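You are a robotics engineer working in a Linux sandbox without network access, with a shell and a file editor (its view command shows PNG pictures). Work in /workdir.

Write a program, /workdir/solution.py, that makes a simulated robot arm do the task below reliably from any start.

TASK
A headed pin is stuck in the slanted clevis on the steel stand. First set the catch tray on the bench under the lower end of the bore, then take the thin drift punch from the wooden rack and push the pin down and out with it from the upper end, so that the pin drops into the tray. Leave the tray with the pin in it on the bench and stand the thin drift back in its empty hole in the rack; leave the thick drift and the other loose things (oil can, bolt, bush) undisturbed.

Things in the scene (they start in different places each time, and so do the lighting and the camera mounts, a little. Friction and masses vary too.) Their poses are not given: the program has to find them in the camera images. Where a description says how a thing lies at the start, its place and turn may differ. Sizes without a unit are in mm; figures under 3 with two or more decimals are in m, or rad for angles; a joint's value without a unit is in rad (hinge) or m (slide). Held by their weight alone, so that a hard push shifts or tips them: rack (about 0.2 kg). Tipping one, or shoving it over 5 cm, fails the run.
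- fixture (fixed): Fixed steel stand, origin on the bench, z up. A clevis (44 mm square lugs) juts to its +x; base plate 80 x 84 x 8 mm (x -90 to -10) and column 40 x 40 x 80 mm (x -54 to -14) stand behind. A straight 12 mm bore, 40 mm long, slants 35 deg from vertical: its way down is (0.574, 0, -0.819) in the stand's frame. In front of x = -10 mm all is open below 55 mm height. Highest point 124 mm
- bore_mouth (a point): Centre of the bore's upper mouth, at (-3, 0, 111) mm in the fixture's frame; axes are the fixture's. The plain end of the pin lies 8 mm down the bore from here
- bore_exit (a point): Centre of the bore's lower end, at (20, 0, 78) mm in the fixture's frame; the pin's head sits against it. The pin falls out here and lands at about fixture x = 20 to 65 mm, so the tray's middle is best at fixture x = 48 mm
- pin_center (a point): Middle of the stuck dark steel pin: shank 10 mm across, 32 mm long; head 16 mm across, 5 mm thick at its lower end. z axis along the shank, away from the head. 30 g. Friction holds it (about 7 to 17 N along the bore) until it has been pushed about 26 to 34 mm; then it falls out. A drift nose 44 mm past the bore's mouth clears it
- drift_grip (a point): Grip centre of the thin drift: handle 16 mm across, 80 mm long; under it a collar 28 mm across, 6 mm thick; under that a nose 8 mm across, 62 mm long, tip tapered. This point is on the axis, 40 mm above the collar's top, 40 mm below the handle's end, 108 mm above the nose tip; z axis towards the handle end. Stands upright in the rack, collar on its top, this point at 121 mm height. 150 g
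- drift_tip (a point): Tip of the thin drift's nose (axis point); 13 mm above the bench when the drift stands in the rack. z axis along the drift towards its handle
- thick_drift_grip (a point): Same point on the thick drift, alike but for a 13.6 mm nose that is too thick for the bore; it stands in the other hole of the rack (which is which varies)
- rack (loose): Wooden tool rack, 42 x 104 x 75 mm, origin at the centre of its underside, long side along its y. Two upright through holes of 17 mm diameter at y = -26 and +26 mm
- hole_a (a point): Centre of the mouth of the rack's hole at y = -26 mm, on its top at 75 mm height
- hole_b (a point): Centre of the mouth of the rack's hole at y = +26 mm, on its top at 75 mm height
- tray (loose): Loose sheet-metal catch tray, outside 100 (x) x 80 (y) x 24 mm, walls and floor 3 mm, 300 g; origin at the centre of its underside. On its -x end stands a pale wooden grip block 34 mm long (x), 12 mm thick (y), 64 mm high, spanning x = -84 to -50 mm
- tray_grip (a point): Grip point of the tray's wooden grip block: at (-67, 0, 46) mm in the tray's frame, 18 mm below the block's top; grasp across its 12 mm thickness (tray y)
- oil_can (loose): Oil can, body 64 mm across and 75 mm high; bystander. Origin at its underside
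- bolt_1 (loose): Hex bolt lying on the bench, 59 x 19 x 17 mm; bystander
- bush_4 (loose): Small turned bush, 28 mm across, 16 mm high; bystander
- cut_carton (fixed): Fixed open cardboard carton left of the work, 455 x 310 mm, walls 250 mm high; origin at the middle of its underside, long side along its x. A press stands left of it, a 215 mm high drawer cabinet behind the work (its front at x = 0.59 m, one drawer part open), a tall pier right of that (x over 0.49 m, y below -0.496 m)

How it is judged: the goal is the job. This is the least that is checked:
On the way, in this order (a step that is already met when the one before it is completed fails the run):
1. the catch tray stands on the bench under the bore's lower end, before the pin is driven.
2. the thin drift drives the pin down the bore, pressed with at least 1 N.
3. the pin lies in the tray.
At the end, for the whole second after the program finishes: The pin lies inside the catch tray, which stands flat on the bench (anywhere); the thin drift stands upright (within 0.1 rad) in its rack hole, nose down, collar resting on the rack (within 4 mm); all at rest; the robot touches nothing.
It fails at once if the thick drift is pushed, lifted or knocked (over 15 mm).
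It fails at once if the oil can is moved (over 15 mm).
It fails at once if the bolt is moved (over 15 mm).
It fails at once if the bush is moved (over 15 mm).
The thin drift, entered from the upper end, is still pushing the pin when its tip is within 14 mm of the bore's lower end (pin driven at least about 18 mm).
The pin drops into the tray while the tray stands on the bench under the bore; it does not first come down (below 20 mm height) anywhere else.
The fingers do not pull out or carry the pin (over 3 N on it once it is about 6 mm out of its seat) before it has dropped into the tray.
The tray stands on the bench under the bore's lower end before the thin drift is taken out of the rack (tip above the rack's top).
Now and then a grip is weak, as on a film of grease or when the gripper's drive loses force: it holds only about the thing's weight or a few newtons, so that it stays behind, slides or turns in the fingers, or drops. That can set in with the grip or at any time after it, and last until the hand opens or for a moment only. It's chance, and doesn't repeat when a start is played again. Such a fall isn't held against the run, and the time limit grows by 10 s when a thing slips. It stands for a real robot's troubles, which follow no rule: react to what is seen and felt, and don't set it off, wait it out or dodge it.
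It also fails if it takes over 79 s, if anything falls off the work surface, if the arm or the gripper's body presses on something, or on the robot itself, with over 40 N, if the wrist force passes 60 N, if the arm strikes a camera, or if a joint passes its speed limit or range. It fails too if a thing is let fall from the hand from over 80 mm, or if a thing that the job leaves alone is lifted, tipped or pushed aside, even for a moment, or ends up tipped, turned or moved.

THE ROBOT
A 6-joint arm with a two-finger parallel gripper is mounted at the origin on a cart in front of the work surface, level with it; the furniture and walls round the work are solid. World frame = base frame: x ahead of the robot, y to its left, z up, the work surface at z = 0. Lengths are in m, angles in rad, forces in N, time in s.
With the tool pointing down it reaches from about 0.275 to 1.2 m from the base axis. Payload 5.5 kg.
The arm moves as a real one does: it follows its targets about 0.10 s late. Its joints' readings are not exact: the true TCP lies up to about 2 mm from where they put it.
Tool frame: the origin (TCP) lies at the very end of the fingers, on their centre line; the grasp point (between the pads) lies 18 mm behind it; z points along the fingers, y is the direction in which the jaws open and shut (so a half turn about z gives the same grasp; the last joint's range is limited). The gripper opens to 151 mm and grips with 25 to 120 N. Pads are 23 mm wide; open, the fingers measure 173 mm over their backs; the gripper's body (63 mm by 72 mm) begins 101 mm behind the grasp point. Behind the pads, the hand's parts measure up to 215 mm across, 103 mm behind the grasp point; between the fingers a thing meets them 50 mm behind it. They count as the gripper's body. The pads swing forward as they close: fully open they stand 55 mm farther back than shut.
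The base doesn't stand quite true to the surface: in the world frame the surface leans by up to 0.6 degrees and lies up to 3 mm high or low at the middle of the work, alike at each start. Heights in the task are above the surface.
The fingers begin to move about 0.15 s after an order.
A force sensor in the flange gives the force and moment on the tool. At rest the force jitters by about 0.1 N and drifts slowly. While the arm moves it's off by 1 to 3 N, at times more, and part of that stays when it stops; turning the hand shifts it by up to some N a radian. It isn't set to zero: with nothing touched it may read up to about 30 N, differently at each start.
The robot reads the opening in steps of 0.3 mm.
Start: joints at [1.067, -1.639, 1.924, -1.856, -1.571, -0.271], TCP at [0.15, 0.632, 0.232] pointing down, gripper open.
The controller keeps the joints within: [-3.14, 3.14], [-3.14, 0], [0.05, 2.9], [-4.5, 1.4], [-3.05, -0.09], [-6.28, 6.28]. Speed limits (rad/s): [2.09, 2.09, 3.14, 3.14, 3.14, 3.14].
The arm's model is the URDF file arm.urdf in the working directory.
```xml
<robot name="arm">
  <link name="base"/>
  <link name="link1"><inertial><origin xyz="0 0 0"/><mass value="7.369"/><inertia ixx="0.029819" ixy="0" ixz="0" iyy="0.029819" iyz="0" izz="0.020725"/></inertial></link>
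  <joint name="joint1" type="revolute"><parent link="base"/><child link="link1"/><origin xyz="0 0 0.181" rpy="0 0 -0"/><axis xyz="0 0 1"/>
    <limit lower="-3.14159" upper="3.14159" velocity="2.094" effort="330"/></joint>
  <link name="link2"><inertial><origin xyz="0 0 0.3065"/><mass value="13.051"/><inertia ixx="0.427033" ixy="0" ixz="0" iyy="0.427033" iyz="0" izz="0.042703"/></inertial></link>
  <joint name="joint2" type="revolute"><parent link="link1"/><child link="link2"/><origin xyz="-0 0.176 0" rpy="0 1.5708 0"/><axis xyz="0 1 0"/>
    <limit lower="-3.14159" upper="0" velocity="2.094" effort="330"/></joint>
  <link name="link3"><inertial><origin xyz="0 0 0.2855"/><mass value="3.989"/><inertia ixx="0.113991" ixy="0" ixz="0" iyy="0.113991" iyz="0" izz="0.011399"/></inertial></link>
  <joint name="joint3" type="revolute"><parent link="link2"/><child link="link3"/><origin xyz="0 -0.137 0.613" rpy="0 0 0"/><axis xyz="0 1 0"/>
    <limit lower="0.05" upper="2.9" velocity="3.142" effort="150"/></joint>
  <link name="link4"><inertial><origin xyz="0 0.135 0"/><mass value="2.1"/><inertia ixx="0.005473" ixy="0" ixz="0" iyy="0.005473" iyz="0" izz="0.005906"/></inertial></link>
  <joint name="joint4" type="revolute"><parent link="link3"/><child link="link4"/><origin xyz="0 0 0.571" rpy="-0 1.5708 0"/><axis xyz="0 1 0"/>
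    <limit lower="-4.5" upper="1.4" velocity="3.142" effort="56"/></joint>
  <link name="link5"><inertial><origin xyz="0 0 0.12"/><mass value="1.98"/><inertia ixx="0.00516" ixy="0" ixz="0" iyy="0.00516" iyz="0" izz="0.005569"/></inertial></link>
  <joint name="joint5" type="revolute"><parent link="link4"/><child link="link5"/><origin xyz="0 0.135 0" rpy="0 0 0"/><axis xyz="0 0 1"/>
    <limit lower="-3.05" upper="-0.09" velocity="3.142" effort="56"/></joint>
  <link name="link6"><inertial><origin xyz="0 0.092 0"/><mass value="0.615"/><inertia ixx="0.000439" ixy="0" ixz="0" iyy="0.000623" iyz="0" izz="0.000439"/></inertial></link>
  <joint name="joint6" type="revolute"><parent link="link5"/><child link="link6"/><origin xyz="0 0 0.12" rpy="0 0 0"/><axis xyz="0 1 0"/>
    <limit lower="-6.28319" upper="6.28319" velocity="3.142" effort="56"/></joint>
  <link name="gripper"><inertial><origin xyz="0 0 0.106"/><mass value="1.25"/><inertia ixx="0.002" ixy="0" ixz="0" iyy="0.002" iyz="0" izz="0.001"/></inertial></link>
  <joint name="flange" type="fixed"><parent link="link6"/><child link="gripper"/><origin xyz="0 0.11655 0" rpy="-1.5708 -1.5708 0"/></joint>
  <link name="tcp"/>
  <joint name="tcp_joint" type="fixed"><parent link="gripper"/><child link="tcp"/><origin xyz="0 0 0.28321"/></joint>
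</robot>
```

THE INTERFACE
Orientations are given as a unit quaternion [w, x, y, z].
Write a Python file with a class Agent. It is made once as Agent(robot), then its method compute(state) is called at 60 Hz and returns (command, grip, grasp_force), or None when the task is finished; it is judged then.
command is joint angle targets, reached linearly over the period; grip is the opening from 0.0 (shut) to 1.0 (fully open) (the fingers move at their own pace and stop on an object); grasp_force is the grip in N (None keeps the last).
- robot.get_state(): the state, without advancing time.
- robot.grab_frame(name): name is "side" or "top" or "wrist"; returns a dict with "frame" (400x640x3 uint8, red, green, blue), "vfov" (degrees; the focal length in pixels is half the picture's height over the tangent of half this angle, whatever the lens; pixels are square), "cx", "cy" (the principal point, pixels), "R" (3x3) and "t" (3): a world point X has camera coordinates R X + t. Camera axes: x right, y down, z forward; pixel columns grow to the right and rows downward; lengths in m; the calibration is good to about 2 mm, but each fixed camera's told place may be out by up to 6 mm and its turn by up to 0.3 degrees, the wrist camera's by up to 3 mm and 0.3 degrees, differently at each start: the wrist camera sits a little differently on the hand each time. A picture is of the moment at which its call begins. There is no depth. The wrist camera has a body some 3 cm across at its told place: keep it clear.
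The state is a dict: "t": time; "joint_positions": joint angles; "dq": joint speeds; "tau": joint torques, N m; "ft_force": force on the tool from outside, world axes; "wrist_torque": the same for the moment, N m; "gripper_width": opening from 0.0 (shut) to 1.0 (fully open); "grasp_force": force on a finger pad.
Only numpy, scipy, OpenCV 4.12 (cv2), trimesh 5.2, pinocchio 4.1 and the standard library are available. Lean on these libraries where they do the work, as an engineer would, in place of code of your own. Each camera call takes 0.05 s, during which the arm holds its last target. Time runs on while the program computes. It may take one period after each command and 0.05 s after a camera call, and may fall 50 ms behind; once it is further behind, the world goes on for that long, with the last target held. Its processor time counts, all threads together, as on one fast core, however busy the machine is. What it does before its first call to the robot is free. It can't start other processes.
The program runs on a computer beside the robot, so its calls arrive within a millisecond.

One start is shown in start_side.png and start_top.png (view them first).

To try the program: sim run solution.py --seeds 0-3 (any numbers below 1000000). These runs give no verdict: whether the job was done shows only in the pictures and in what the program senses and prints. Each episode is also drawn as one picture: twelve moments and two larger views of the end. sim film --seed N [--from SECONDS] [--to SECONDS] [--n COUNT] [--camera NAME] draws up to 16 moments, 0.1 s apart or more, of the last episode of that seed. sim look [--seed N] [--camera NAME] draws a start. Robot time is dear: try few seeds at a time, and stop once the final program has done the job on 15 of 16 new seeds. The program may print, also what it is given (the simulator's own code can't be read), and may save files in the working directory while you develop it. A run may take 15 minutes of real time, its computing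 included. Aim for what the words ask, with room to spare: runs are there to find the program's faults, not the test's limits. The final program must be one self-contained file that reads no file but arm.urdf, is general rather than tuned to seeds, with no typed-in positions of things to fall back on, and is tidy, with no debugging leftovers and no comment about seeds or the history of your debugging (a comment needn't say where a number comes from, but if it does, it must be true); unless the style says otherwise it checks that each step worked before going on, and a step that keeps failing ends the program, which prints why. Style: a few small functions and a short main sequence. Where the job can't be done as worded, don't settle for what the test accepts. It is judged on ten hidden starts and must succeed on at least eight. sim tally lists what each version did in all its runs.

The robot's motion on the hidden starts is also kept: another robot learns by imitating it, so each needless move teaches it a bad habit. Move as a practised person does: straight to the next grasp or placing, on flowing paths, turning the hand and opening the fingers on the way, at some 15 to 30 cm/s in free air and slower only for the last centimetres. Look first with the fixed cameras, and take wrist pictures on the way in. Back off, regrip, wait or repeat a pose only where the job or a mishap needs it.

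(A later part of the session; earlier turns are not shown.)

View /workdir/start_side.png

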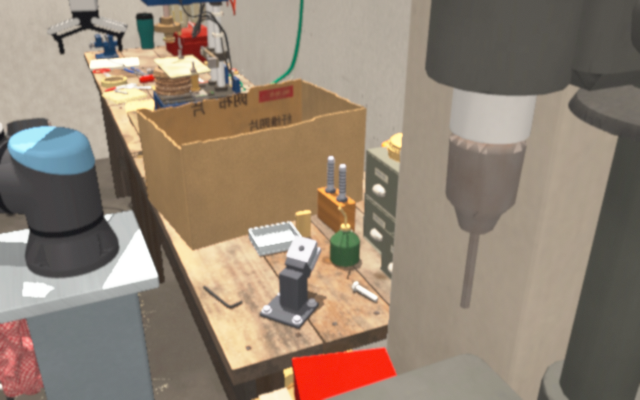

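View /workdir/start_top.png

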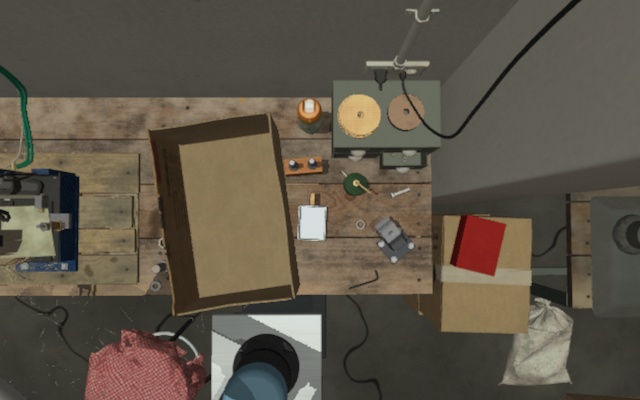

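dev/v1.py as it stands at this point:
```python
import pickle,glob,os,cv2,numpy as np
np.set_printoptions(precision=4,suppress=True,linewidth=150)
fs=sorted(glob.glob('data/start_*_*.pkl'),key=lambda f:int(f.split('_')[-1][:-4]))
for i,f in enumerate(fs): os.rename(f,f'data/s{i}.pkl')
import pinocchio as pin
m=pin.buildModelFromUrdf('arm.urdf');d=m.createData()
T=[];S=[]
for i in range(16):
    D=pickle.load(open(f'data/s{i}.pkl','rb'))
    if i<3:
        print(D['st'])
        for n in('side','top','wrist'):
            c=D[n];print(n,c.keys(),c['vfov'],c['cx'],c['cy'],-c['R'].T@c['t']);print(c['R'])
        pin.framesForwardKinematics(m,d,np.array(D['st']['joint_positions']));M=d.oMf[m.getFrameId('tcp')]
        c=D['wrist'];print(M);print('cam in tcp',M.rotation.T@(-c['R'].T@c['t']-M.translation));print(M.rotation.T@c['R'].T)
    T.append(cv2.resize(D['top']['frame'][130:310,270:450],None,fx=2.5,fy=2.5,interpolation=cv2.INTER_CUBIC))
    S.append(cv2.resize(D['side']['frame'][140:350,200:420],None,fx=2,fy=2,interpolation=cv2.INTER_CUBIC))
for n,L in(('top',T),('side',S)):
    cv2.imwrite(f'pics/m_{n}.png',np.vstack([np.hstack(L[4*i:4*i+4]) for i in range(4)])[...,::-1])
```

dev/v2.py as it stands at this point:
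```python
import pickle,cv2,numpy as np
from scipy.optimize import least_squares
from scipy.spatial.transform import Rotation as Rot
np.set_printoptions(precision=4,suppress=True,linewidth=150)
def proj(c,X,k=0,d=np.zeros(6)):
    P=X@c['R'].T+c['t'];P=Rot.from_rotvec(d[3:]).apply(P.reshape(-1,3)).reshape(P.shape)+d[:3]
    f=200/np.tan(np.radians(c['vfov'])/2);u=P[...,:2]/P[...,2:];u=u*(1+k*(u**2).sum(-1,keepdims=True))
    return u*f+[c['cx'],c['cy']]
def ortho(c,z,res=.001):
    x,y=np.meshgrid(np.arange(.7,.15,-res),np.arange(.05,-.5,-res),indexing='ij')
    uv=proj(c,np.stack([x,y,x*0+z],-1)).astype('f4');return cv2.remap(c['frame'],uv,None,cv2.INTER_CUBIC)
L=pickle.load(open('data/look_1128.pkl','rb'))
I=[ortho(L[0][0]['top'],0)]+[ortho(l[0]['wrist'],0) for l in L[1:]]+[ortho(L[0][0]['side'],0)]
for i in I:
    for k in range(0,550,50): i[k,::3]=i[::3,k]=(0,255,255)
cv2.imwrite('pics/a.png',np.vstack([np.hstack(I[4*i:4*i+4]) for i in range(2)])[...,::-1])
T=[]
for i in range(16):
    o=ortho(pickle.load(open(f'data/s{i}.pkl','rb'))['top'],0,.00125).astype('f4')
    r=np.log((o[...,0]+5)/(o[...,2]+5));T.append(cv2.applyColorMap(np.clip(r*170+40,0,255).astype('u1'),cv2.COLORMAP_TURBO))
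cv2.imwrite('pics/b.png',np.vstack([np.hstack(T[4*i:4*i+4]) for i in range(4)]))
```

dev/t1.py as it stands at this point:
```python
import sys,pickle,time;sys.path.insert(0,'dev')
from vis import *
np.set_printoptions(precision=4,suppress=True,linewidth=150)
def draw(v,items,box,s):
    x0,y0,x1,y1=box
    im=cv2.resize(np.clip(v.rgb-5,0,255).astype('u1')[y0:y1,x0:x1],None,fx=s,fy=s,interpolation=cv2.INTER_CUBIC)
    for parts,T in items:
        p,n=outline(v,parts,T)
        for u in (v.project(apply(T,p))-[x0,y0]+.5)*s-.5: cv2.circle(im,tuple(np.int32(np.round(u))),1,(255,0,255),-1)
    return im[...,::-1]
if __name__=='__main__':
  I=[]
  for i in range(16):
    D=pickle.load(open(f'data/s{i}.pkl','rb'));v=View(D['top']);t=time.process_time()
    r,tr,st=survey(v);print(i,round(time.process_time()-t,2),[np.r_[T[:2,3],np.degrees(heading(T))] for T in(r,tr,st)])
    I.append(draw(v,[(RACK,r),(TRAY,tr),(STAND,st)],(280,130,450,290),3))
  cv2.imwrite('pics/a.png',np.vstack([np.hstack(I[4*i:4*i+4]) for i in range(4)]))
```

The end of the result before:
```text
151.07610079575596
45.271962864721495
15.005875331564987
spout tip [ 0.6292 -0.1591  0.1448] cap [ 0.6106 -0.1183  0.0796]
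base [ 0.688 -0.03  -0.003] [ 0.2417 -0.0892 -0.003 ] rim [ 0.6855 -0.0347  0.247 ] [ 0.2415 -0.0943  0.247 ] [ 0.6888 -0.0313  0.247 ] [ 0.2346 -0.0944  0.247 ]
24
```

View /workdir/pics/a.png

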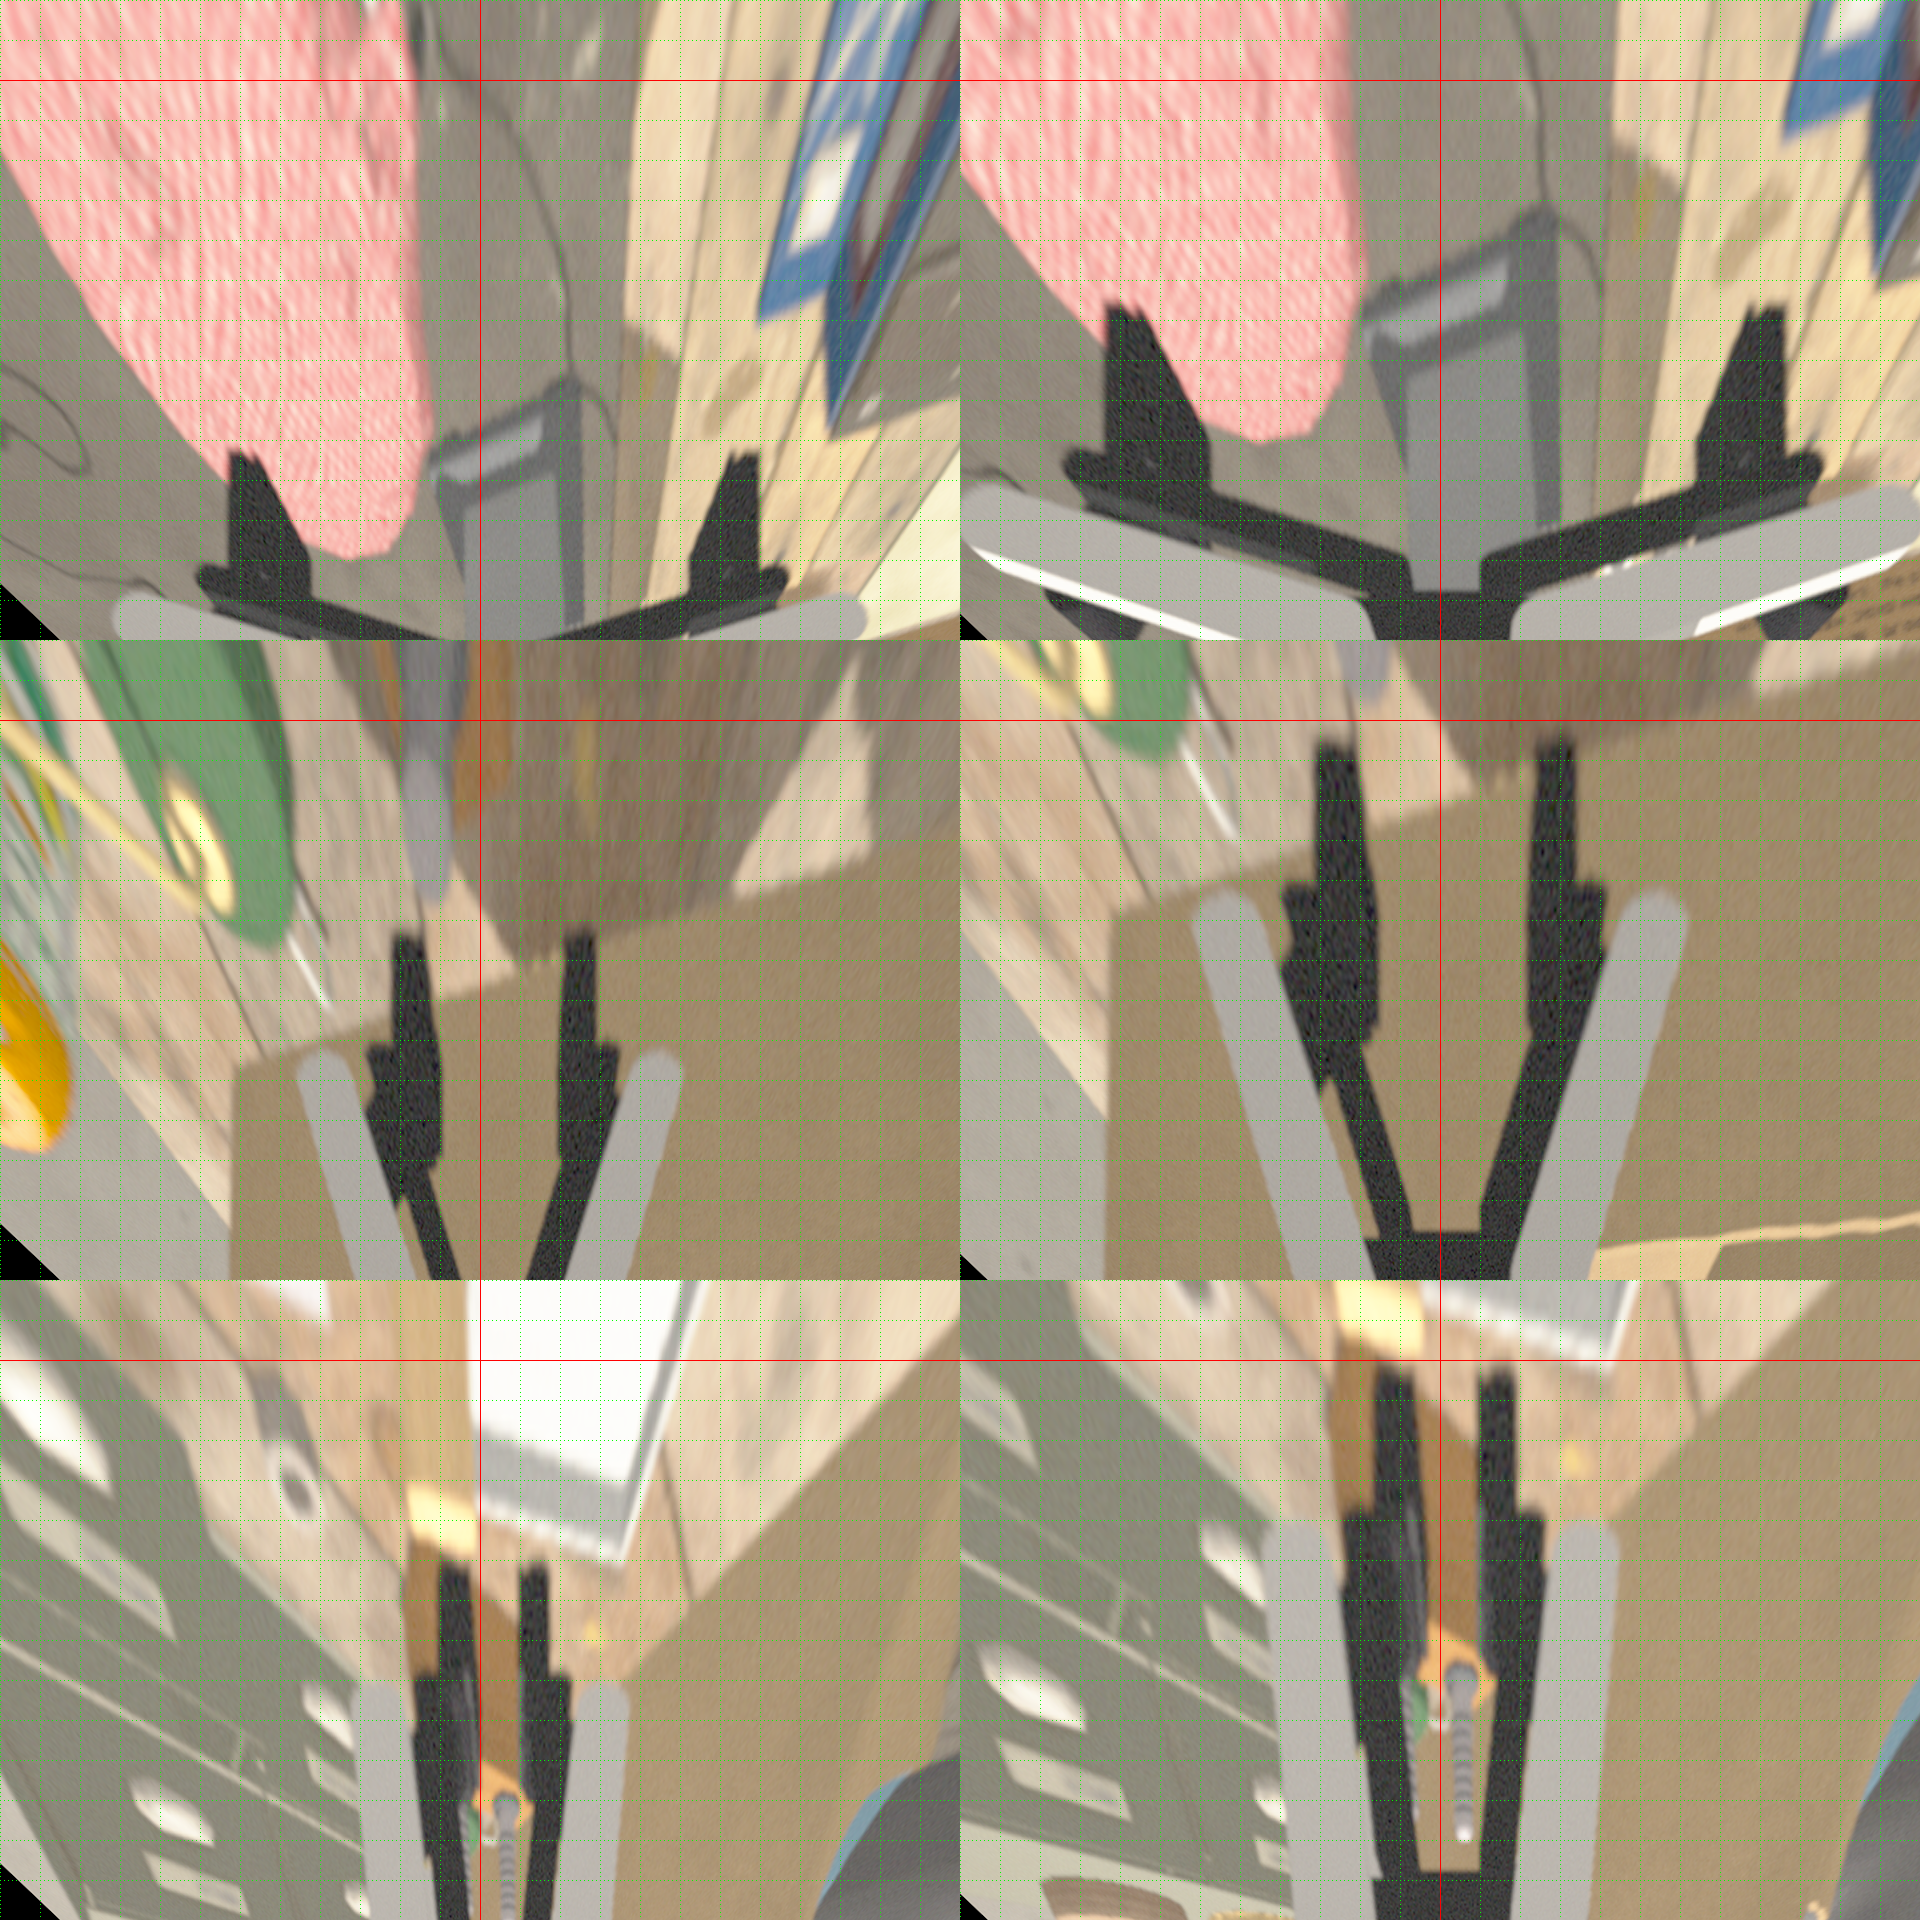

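```bash
cd /workdir; python3 - <<'E'
import glob,os,pickle,numpy as np
fs=sorted(glob.glob('data/start_*_*.pkl'),key=lambda f:int(f.split('_')[-1][:-4]))
for i,f in enumerate(fs): os.rename(f,f'data/s{i+16}.pkl')
print(len(fs))
for l in pickle.load(open('data/look_1128.pkl','rb')): print(np.round(l[1]['tau'],1),np.round(l[1]['ft_force'],2))
E
cat > solution.py <<'E'
"""Drive a stuck pin out of a slanted clevis into a catch tray, with the thin one of two drifts."""
import cv2
import numpy as np
import pinocchio as pin
from numpy.linalg import inv, norm
from scipy.interpolate import BSpline

cv2.setNumThreads(1)
MM, DEG, DT = 1e-3, np.pi / 180, 1 / 60


class Failure(Exception):
    """A step that cannot be completed."""


# ------------------------------------------------------------------ geometry

def frame(x=0., y=0., z=0., yaw=0., pitch=0., roll=0.):
    T = np.eye(4)
    T[:3, :3], T[:3, 3] = pin.rpy.rpyToMatrix(roll, pitch, yaw), (x, y, z)
    return T


def apply(T, points):
    return points @ T[:3, :3].T + T[:3, 3]


def heading(T):
    return np.arctan2(T[1, 0], T[0, 0])


def raised(T, dz):
    return frame(z=dz) @ T


def box(x0, x1, y0, y1, z0, z1, step=1000):
    """Lattice of points (the corners, by default) of a box given in mm."""
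    axes = [np.linspace(a, b, int((b - a) / step) + 2) for a, b in ((x0, x1), (y0, y1), (z0, z1))]
    return MM * np.stack(np.meshgrid(*axes, indexing="ij"), -1).reshape(-1, 3)


def rod(*rings):
    """Points on a turned part, from (radius, z) pairs in mm."""
    angles = np.arange(0, 360, 18) * DEG
    return MM * np.array([(r * np.cos(a), r * np.sin(a), z) for r, z in rings for a in angles])


def hand_parts(gap):
    """Fingers, links and body in the tool frame, for a small opening in mm."""
    half = gap / 2
    return [box(-12, 12, half, half + 18, -70, 0), box(-12, 12, -half - 18, -half, -70, 0),
            box(-25, 25, -half - 32, half + 32, -120, -60), box(-32, 32, -40, 40, -280, -119)]


# Things are lists of convex parts. The drift's origin is its tip.
MOUTH = frame(-3 * MM, 0, 111 * MM, pitch=-35 * DEG)          # on the stand; z points out of the bore
STAND = [box(-90, -10, -42, 42, 0, 8), box(-54, -14, -20, 20, 8, 88),
         apply(MOUTH, box(-22, 22, -22, 22, -40, 0))]
TRAY = [box(-50, 50, -40, 40, 0, 24), box(-84, -50, -6, 6, 0, 64)]
RACK = [box(-21, 21, -52, 52, 0, 75)]
SEATS = [frame(0, y * MM, 13 * MM) for y in (-26, 26)]        # drift tips in the rack
DRIFT = [rod((8, 68), (8, 146), (6, 148)), rod((14, 62), (14, 68)), rod((2.5, 0), (4, 5), (4, 62))]
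BOLT = [box(-30, 30, -6, 6, 2, 14), box(-30, -21, -9, 9, 0, 17)]
BUSH = [rod((14, 0), (14, 16))]
CAN = [rod((32, 0), (32, 50))]
DOWN = frame(roll=np.pi)
PADS = frame(z=18 * MM)                                       # from the grasp point to the TCP
BENCH_Z = -2.5 * MM                                           # measured height of the bench in the base frame


# ------------------------------------------------------------------ vision

class View:
    """A picture and its camera."""

    def __init__(self, shot):
        self.rgb = shot["frame"].astype(np.float32) + 5
        self.focal = len(self.rgb) / 2 / np.tan(shot["vfov"] * DEG / 2)
        self.centre = np.array([shot["cx"], shot["cy"]])
        self.T = np.vstack([np.c_[shot["R"], shot["t"]], [0, 0, 0, 1]])
        self.hidden = []

    def project(self, points):
        p = apply(self.T, points)
        return self.focal * p[..., :2] / np.maximum(p[..., 2:], 0.01) + self.centre

    def sample(self, uv):
        """Warmth, brightness and greenness, in logs so that shadows change the brightness only."""
        r, g, b = cv2.split(cv2.remap(self.rgb, uv.astype(np.float32), None, cv2.INTER_LINEAR,
                                      borderMode=cv2.BORDER_REPLICATE))
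        return np.log(r / b), np.log(r + g + b), np.log(g / r)

    def at(self, T, points):
        return [c[0] for c in self.sample(self.project(apply(T, points))[None])]

    def plan(self, height):
        """The work area's GRID seen at a height above the bench."""
        return self.sample(self.project(GRID + [0, 0, height]))


CELL = 2.5 * MM
GRID = np.stack(np.meshgrid(np.arange(0.15, 0.72, CELL), np.arange(-0.54, 0.03, CELL), [BENCH_Z],
                            indexing="ij"), -1)[:, :, 0]


def footprint(parts, T, corner=GRID[0, 0], shape=GRID.shape[:2]):
    mask = np.zeros(shape, np.float32)
    for part in parts:
        cells = (apply(T, part) - corner)[:, 1::-1] / CELL
        cv2.fillConvexPoly(mask, cv2.convexHull(np.int32(cells * 16)), 1, shift=4)
    return mask


def search(image, parts, turns, name, least=0.2):
    """Pose on the bench at which a thing's footprint stands out most in an image on the GRID."""
    low, high = np.vstack(parts).min(0), np.vstack(parts).max(0)
    n = int(norm((high - low)[:2]) / 2 / CELL) + 4
    best, pose = least, None
    for yaw in np.arange(0, turns, 10) * DEG:
        T = frame(yaw=yaw) @ frame(*-(low + high)[:2] / 2)
        inside = footprint(parts, T, -n * CELL, (2 * n + 1,) * 2)
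        around = cv2.dilate(inside, np.ones((7, 7))) - inside
        match = cv2.matchTemplate(image, inside / inside.sum() - around / around.sum(), cv2.TM_CCORR)
        _, score, _, (j, i) = cv2.minMaxLoc(match)
        if score > best:
            best, pose = score, frame(*GRID[i + n, j + n]) @ T
    if pose is None:
        raise Failure(f"the {name} is not to be seen")
    return pose


def covers(corners, uv):
    """Which pixels lie in the convex hull of the corners, or within a pixel of it."""
    hull = cv2.convexHull(corners.astype(np.float32))[:, 0]
    side = np.roll(hull, -1, 0) - hull
    out = side[:, ::-1] * [1, -1] / (norm(side, axis=1)[:, None] + 1e-9)
    return (uv @ out.T - (hull * out).sum(1)).max(1) < 1


def outline(view, parts, T, others=()):
    """Points on a thing's visible silhouette, in its own frame, and their outward image normals."""
    shapes = [view.project(apply(T, part)) for part in parts]
    screens = shapes + [view.project(part) for part in (*others, *view.hidden)]
    points, normals = [], []
    for part, shape in zip(parts, shapes):
        ring = cv2.convexHull(shape.astype(np.float32), returnPoints=False)[:, 0]
        ring = np.append(ring, ring[0])
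        sides = np.diff(shape[ring], axis=0)
        arc = np.append(0, np.cumsum(norm(sides, axis=1)))
        along = np.arange(1, arc[-1], max(1.5, arc[-1] / 150))
        k = np.searchsorted(arc, along) - 1
        length = np.diff(arc)[k, None]
        p = part[ring[k]] + (part[ring[k + 1]] - part[ring[k]]) * (along - arc[k])[:, None] / length
        uv = view.project(apply(T, p))
        free = ((uv > 4) & (uv < np.array(view.rgb.shape[1::-1]) - 5)).all(1)
        for screen in screens:
            if screen is not shape:
                free &= ~covers(screen, uv)
        points.append(p[free])
        normals.append((sides[k, ::-1] * [1, -1] / length)[free])
    return np.vstack(points), np.vstack(normals)


def edge_offsets(view, uv, normals, reach, warmer):
    """Distance along each normal to the best edge within reach, and how distinct it is (0 to 1)."""
    steps = np.arange(-np.ceil(reach) - 1, np.ceil(reach) + 1.1, 0.5)
    warmth, light, _ = (c[:, :-4] - c[:, 4:] for c in view.sample(uv[:, None] + normals[:, None] * steps[:, None]))
    edge = np.maximum(warmer * warmth, 0) if warmer else np.hypot(2 * warmth, light)
    steps = steps[2:-2]
    peak = steps[np.argmax(edge * np.exp(-0.3 * (steps / reach) ** 2), 1)]
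    weight = edge ** 4 * (abs(steps - peak[:, None]) <= 1) + 1e-12
    return weight @ steps / weight.sum(1), np.clip(edge.max(1) / 0.15 - 0.3, 0, 1)


def fit(view, parts, start, spread, reach, warmer=0, others=()):
    """Slide a thing's outline onto the picture's edges; returns its pose and the share of edges met.

    spread: prior deviation of the pose about its own axes (mm, degrees); reach: search range in pixels;
    warmer: +1 or -1 for a thing warmer or cooler in colour than its background, 0 to take any edge.
    """
    scale = np.array(spread) * np.repeat([MM, DEG], 3)
    x, T = np.zeros(6), start
    for r in np.geomspace(reach, 1.5, 4):
        points, normals = outline(view, parts, T, others)
        if len(points) < 8:
            return start, 0.
        uv = view.project(apply(T, points))
        gap, strength = edge_offsets(view, uv, normals, r, warmer)
        J = np.stack([((view.project(apply(T @ pin.exp6(d / 1000).homogeneous, points)) - uv)
                       * normals).sum(1) * 1000 for d in np.diag(scale)], 1)
        dx = np.zeros(6)
        for tolerance in np.geomspace(r, r / 3, 5):
            w = strength / (1 + ((gap - J @ dx) / tolerance) ** 2) ** 2
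            dx = np.linalg.solve(J.T * w @ J + np.eye(6), J.T * w @ gap - x)
        x += dx
        T = start @ pin.exp6(x * scale).homogeneous
    return T, np.mean(strength * (abs(gap - J @ dx) < 1.2))


def greyness(view, height):
    """0 on the wooden bench, 1 on bare metal."""
    warmth = view.plan(height)[0]
    return np.clip((np.median(warmth[60:160, 60:170]) - warmth) / 0.2 - 0.7, 0, 1)


def find_main_things(top):
    """Poses of the rack, the tray and the stand in the top picture."""
    flat = (6, 6, 0, 0, 0, 8)
    warmth = top.plan(75 * MM)[0]
    rack = search(np.clip((warmth - np.median(warmth)) / 0.3 - 0.7, 0, 1), RACK, 180, "rack")
    rack = fit(top, RACK, rack @ frame(yaw=np.pi * (rack[0, 0] < 0)), flat, 3, 1)[0]
    white = greyness(top, 24 * MM) * np.exp(top.plan(24 * MM)[1]) / 765
    tray = fit(top, TRAY[:1], search(white, TRAY[:1], 180, "tray"), flat, 3, -1)[0]
    tray = max(tray, tray @ frame(yaw=np.pi), key=lambda T: top.at(T, box(-80, -58, 0, 0, 64, 64, 4))[1].mean())
    stand = search(greyness(top, 50 * MM) * (1 - footprint(TRAY, tray)), STAND, 360, "stand")
    return rack, tray, fit(top, STAND, stand, flat, 5, -1)[0]


def find_obstacles(top, rack, tray, stand):
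    """Points on everything that the tray and the hand holding it must keep clear of."""
    can = search(top.plan(50 * MM)[2], CAN, 1, "oil can")
    can = fit(top, CAN, can, (4, 4, 0, 0, 0, 0), 2)[0]
    spout = MM * np.linspace((10, 0, 100), (48, 0, 146), 8)
    loop = box(-50, -36, 0, 0, 45, 45, 4)
    can = max((can @ frame(yaw=a) for a in np.arange(0, 360, 6) * DEG),
              key=lambda T: top.at(T, spout)[1].mean() + top.at(T, loop)[1].mean())
    taken = sum(footprint(*thing) for thing in ((RACK, rack), (TRAY, tray), (STAND, stand), (CAN, can)))
    furniture = cv2.morphologyEx(np.uint8((greyness(top, 0.1) > 0.5) & (GRID[..., 0] > 0.52)),
                                 cv2.MORPH_OPEN, np.ones((13, 13)))
    rim = GRID[cv2.dilate(furniture, np.ones((11, 11))) > cv2.dilate(furniture, np.ones((9, 9)))][::3]
    points = [apply(rack, box(-21, 21, -52, 52, 20, 75, 12)), rim + [0, 0, 0.02], rim + [0, 0, 0.13],
              *(apply(rack @ seat, rod((8, 110), (8, 148))[::4]) for seat in SEATS),
              apply(stand, box(-10, -10, -42, 42, 8, 8, 6)), apply(stand, box(-90, -10, -42, -42, 8, 8, 12)),
              apply(stand, box(-90, -10, 42, 42, 8, 8, 12)), apply(stand @ MOUTH, box(-22, 22, -22, 22, -40, 0, 12)),
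              apply(can, np.vstack([rod((32, 20), (32, 50)), spout, loop, loop - [0, 0, 0.025]]))]
    warmth, light, _ = top.plan(12 * MM)
    metal = cv2.blur(warmth, (15, 15)) - warmth
    metal = np.clip(2 * metal + 0.5 * np.minimum(light - cv2.blur(light, (15, 15)), metal * 4), 0, 1)
    free = cv2.dilate(np.uint8(taken + furniture > 0), np.ones((11, 11))) == 0
    free &= (GRID[..., 0] > 0.23) & (GRID[..., 1] > -0.48)
    for parts, turns, name in (BOLT, 360, "bolt"), (BUSH, 1, "bush"):
        T = fit(top, parts, search(metal * free, parts, turns, name, 0.03), (3, 3, 0, 0, 0, 5), 2)[0]
        free &= cv2.dilate(footprint(parts, T), np.ones((5, 5))) == 0
        points.append(apply(T, np.vstack([*parts, box(-20, 20, -6, 6, 8, 8, 12)] if parts is BOLT else parts)))
    points = np.vstack(points)
    near = np.minimum(norm((points - tray[:3, 3])[:, :2], axis=1), norm((points - stand[:3, 3])[:, :2], axis=1))
    return points[near < 0.22]


# ------------------------------------------------------------------ planning the tray's move

TRAY_GAP, DRIFT_GAP = 24, 28                                  # openings before a grasp, mm


def clearance(points, places, boxes):
    """Least distance from the points to boxes (corners, frame) that ride on a tray at places (x, y, yaw)."""
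    flat = (points[:, 0] + 1j * points[:, 1] - places[..., :1] - 1j * places[..., 1:2]) * np.exp(-1j * places[..., 2:])
    local = np.float32(flat.real), np.float32(flat.imag), np.float32(points[:, 2] - BENCH_Z)
    least = np.inf
    for corners, T in boxes:
        rows = np.float32(inv(T @ frame(*corners.mean(0))))
        out = [abs(r[0] * local[0] + r[1] * local[1] + r[2] * local[2] + r[3]) - np.float32(size / 2)
               for r, size in zip(rows, np.ptp(corners, axis=0))]
        least = np.minimum(least, np.maximum(np.maximum(out[0], out[1]), out[2]).min(-1))
    return least


def shortfall(gap, wanted):
    return (np.maximum(wanted - gap, 0) / MM) ** 2


def catch_margin(x, y, yaw):
    """How far inside the walls the pin's landing strip lies, for a tray so placed in the stand's frame."""
    ends = [(end * MM - x - 1j * y) * np.exp(-1j * yaw) for end in (20, 65)]
    return np.min([np.minimum(47 * MM - abs(p.real), 37 * MM - abs(p.imag)) for p in ends], 0)


def plan_tray_move(points, tray, stand):
    """The grasp (in the tray's frame), and a bend and a goal for the tray (in the stand's frame)."""
    def solids(grasp):
        below = [np.vstack([part, part - [0, 0, 0.03]]) for part in TRAY]
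        return [(part, frame(z=15 * MM)) for part in below] + [(p, grasp) for p in hand_parts(TRAY_GAP)[:3]]

    start = np.array([*tray[:2, 3], heading(tray) % (2 * np.pi)])
    grasps = [frame(-68 * MM, 0, 50 * MM, pitch=lean * DEG) @ DOWN @ PADS for lean in (0, -10, 10, -20, 20, -30)]
    grasp = min(grasps, key=lambda g: shortfall(clearance(points, start, solids(g)[2:]), 8 * MM))
    boxes = solids(grasp)
    x, y, turn = (a.ravel() for a in np.meshgrid(np.arange(34, 57, 2) * MM, np.arange(-24, 25, 6) * MM,
                                                 np.arange(-105, 106, 15) * DEG))
    goals = np.c_[apply(stand, np.c_[x, y, 0 * x])[:, :2], heading(stand) + np.pi + turn]
    gaps, catch = clearance(points, goals, boxes), catch_margin(x, y, turn)
    cost = (shortfall(gaps, 9 * MM) + shortfall(catch, 18 * MM) / 4 + np.hypot(x - 48 * MM, y) / MM / 3
            + 2 * abs(turn) + 2 * abs(goals[:, 2] - start[2]))
    best = [k for k in np.argsort(cost) if gaps[k] > 0 and catch[k] > 5 * MM][:30:5]
    if not best:
        raise Failure("the tray cannot stand under the bore without shifting a thing that must be left alone")
    bends = np.vstack([[0, 0, 0], box(-70, 70, -70, 70, -500, 500, 1000), box(-70, 70, -70, 70, 0, 0, 40)[::2]])
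    vias = (start + goals[best, None]) / 2 + bends
    u = np.linspace(0, 1, 10)[1:-1, None, None, None]
    on_way = clearance(points, (1 - u) ** 2 * start + 2 * u * (1 - u) * vias + u ** 2 * goals[best, None], boxes).min(0)
    total = (cost[best, None] + shortfall(on_way, min(clearance(points, start, boxes), 9 * MM))
             + norm(bends * [50, 50, 3], axis=1))
    g, v = np.unravel_index(total.argmin(), total.shape)
    k = best[g]
    print('plan', np.round([x[k] / MM, y[k] / MM, turn[k] / DEG, catch[k] / MM]), 'gaps', np.round([clearance(points, start, boxes) / MM, on_way[g, v] / MM, gaps[k] / MM], 1), bends[v], grasp[0, 2].round(2))  # DBG
    return grasp, *(inv(stand) @ frame(p[0], p[1], BENCH_Z, p[2]) for p in (vias[g, v], goals[k]))
E
cat > dev/t3.py <<'E'
import sys,pickle,time;sys.path.insert(0,'.')
from solution import *
np.set_printoptions(precision=2,suppress=True,linewidth=150)
I=[]
for i in range(int(sys.argv[1]),int(sys.argv[1])+20):
    D=pickle.load(open(f'data/s{i}.pkl','rb'));v=View(D['top']);t=time.process_time()
    r,tr,st=find_main_things(v);P=find_obstacles(v,r,tr,st);t1=time.process_time()
    im=cv2.resize(cv2.remap(D['top']['frame'],v.project(GRID).astype('f4'),None,2)[20:200,10:205],None,fx=2,fy=2,interpolation=2)
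    px=lambda P:np.int32((((P-GRID[0,0])[:,1::-1]/CELL-[10,20])+.5)*2)
    for p in px(P):im[np.clip(p[1],0,359),np.clip(p[0],0,389)]=(255,0,255)
    print(i,len(P),round(t1-t,2),end=' ')
    try:
        g,b,c=plan_tray_move(P,tr,st);print('   ',round(time.process_time()-t1,2))
        for part in TRAY+[apply(g,hand_parts(24)[2])]: cv2.polylines(im,[cv2.convexHull(px(apply(st@c,part)))],True,(0,255,0))
    except Failure as e:print(e)
    cv2.polylines(im,[px(apply(st,MM*np.array([[20,0,0],[65,0,0]])))],False,(255,255,0),2)
    I.append(im[::-1,::-1,::-1])
cv2.imwrite(sys.argv[2],np.vstack([np.hstack(I[5*i:5*i+5]) for i in range(4)]))
E
python3 dev/t3.py 0 pics/a.png | paste - -;python3 dev/t3.py 20 pics/b.png | paste - -
```

View /workdir/pics/a.png

View /workdir/pics/b.png

```text
24
[  0.  -40.3 -47.2  -4.5  -0.    0. ] [ 7.36 -0.04  0.66]
[ -0.1   1.8 -49.   -4.5  -0.    0. ] [ 7.71 -1.99  0.15]
[ -0.1  -7.6 -48.   -4.5  -0.   -0. ] [ 5.89 -3.38  0.47]
[ -0.1 -14.8 -47.   -4.5  -0.   -0. ] [ 5.09 -2.96  0.21]
[ -0.2 -30.5 -45.1  -3.1   0.7  -0. ] [ 4.94 -2.56 -0.51]
[ -0.1  17.  -48.7  -5.    0.9   0. ] [ 4.62 -1.21 -0.54]
[ -0.1 -21.3 -44.6  -3.    1.    0. ] [ 4.82 -1.87 -0.49]
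0 677 0.25 the tray cannot stand under the bore without shifting a thing that must be left alone	1 599 0.18 plan [50.  0.  0. 17.] gaps [31.7  8.9 10. ] [0. 0. 0.] 0.0
    0.44	2 721 0.25 plan [50. 12.  0. 17.] gaps [11.2  9.6 10. ] [-0.04  0.07  0.  ] 0.0
    0.47	3 669 0.21 plan [50.  0.  0. 17.] gaps [34.9  9.7 10. ] [0. 0. 0.] 0.0
    0.41	4 817 0.2 plan [46. 24.  0. 13.] gaps [17.   7.5  6. ] [0.   0.04 0.  ] 0.0
    0.68	5 757 0.24 plan [48.  0.  0. 19.] gaps [24.1 11.5  7.8] [-0.04  0.07  0.  ] 0.0
    0.43	6 665 0.24 plan [ 42.   0. -90.  14.] gaps [7.3 8.7 8.2] [ 0.   -0.04  0.  ] 0.5
    0.31	7 659 0.25 plan [50.  0.  0. 17.] gaps [19.2 15.9 10. ] [0. 0. 0.] 0.0
    0.39	8 721 0.27 plan [50.  0.  0. 17.] gaps [32.9 10.8 10. ] [0.   0.04 0.  ] 0.0
    0.28	9 671 0.21 plan [50.  0.  0. 17.] gaps [31.2 18.7 10. ] [0. 0. 0.] 0.0
    0.31	10 661 0.29 plan [50.  0.  0. 17.] gaps [17.  11.7 10. ] [0. 0. 0.] 0.0
    0.35	11 670 0.29 plan [50.  0.  0. 17.] gaps [26.6 12.4 10. ] [0. 0. 0.] 0.0
    0.4	12 747 0.17 plan [42. -6. 90. 14.] gaps [23.1  7.8 12. ] [-0.04  0.07  0.  ] 0.0
    0.34	13 747 0.17 plan [50. 12.  0. 17.] gaps [17.  10.1  8.7] [0. 0. 0.] 0.0
    0.24	14 659 0.23 plan [42.  6. 90. 14.] gaps [16.8  6.6 12. ] [-0.04  0.07  0.  ] 0.0
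    0.4	15 685 0.18 plan [50.  0.  0. 17.] gaps [17.  12.8 10. ] [0. 0. 0.] 0.0
    0.26	16 701 0.21 plan [50.  0.  0. 17.] gaps [20.3 16.2 10. ] [0. 0. 0.] 0.0
    0.3	17 689 0.24 plan [50.  0.  0. 17.] gaps [15.6 14.1 10. ] [0. 0. 0.] 0.0
    0.33	
20 659 0.22 plan [50.  0.  0. 17.] gaps [51.9 12.2 10. ] [0. 0. 0.] 0.0	    0.3
21 643 0.23 plan [50.  0.  0. 17.] gaps [46.1 10.6 10. ] [0. 0. 0.] 0.0	    0.3
22 677 0.21 plan [50.  0.  0. 17.] gaps [41.8 11.3 10. ] [0. 0. 0.] 0.0	    0.28
23 645 0.2 plan [50.  0.  0. 17.] gaps [33.7  9.9 10. ] [0. 0. 0.] 0.0	    0.23
24 692 0.15 plan [42.  6. 90. 14.] gaps [20.8 11.6 12. ] [0.04 0.   0.  ] 0.0	    0.25
Traceback (most recent call last):
  File "/workdir/dev/t3.py", line 7, in <module>
    r,tr,st=find_main_things(v);P=find_obstacles(v,r,tr,st);t1=time.process_time()
                                  ~~~~~~~~~~~~~~^^^^^^^^^^^
  File "/workdir/solution.py", line 221, in find_obstacles
    can = search(top.plan(50 * MM)[2], CAN, 1, "oil can")
  File "/workdir/solution.py", line 128, in search
    raise Failure(f"the {name} is not to be seen")
solution.Failure: the oil can is not to be seen
Traceback (most recent call last):
  File "/workdir/dev/t3.py", line 7, in <module>
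    r,tr,st=find_main_things(v);P=find_obstacles(v,r,tr,st);t1=time.process_time()
                                  ~~~~~~~~~~~~~~^^^^^^^^^^^
  File "/workdir/solution.py", line 221, in find_obstacles
    can = search(top.plan(50 * MM)[2], CAN, 1, "oil can")
  File "/workdir/solution.py", line 128, in search
    raise Failure(f"the {name} is not to be seen")
solution.Failure: the oil can is not to be seen
```

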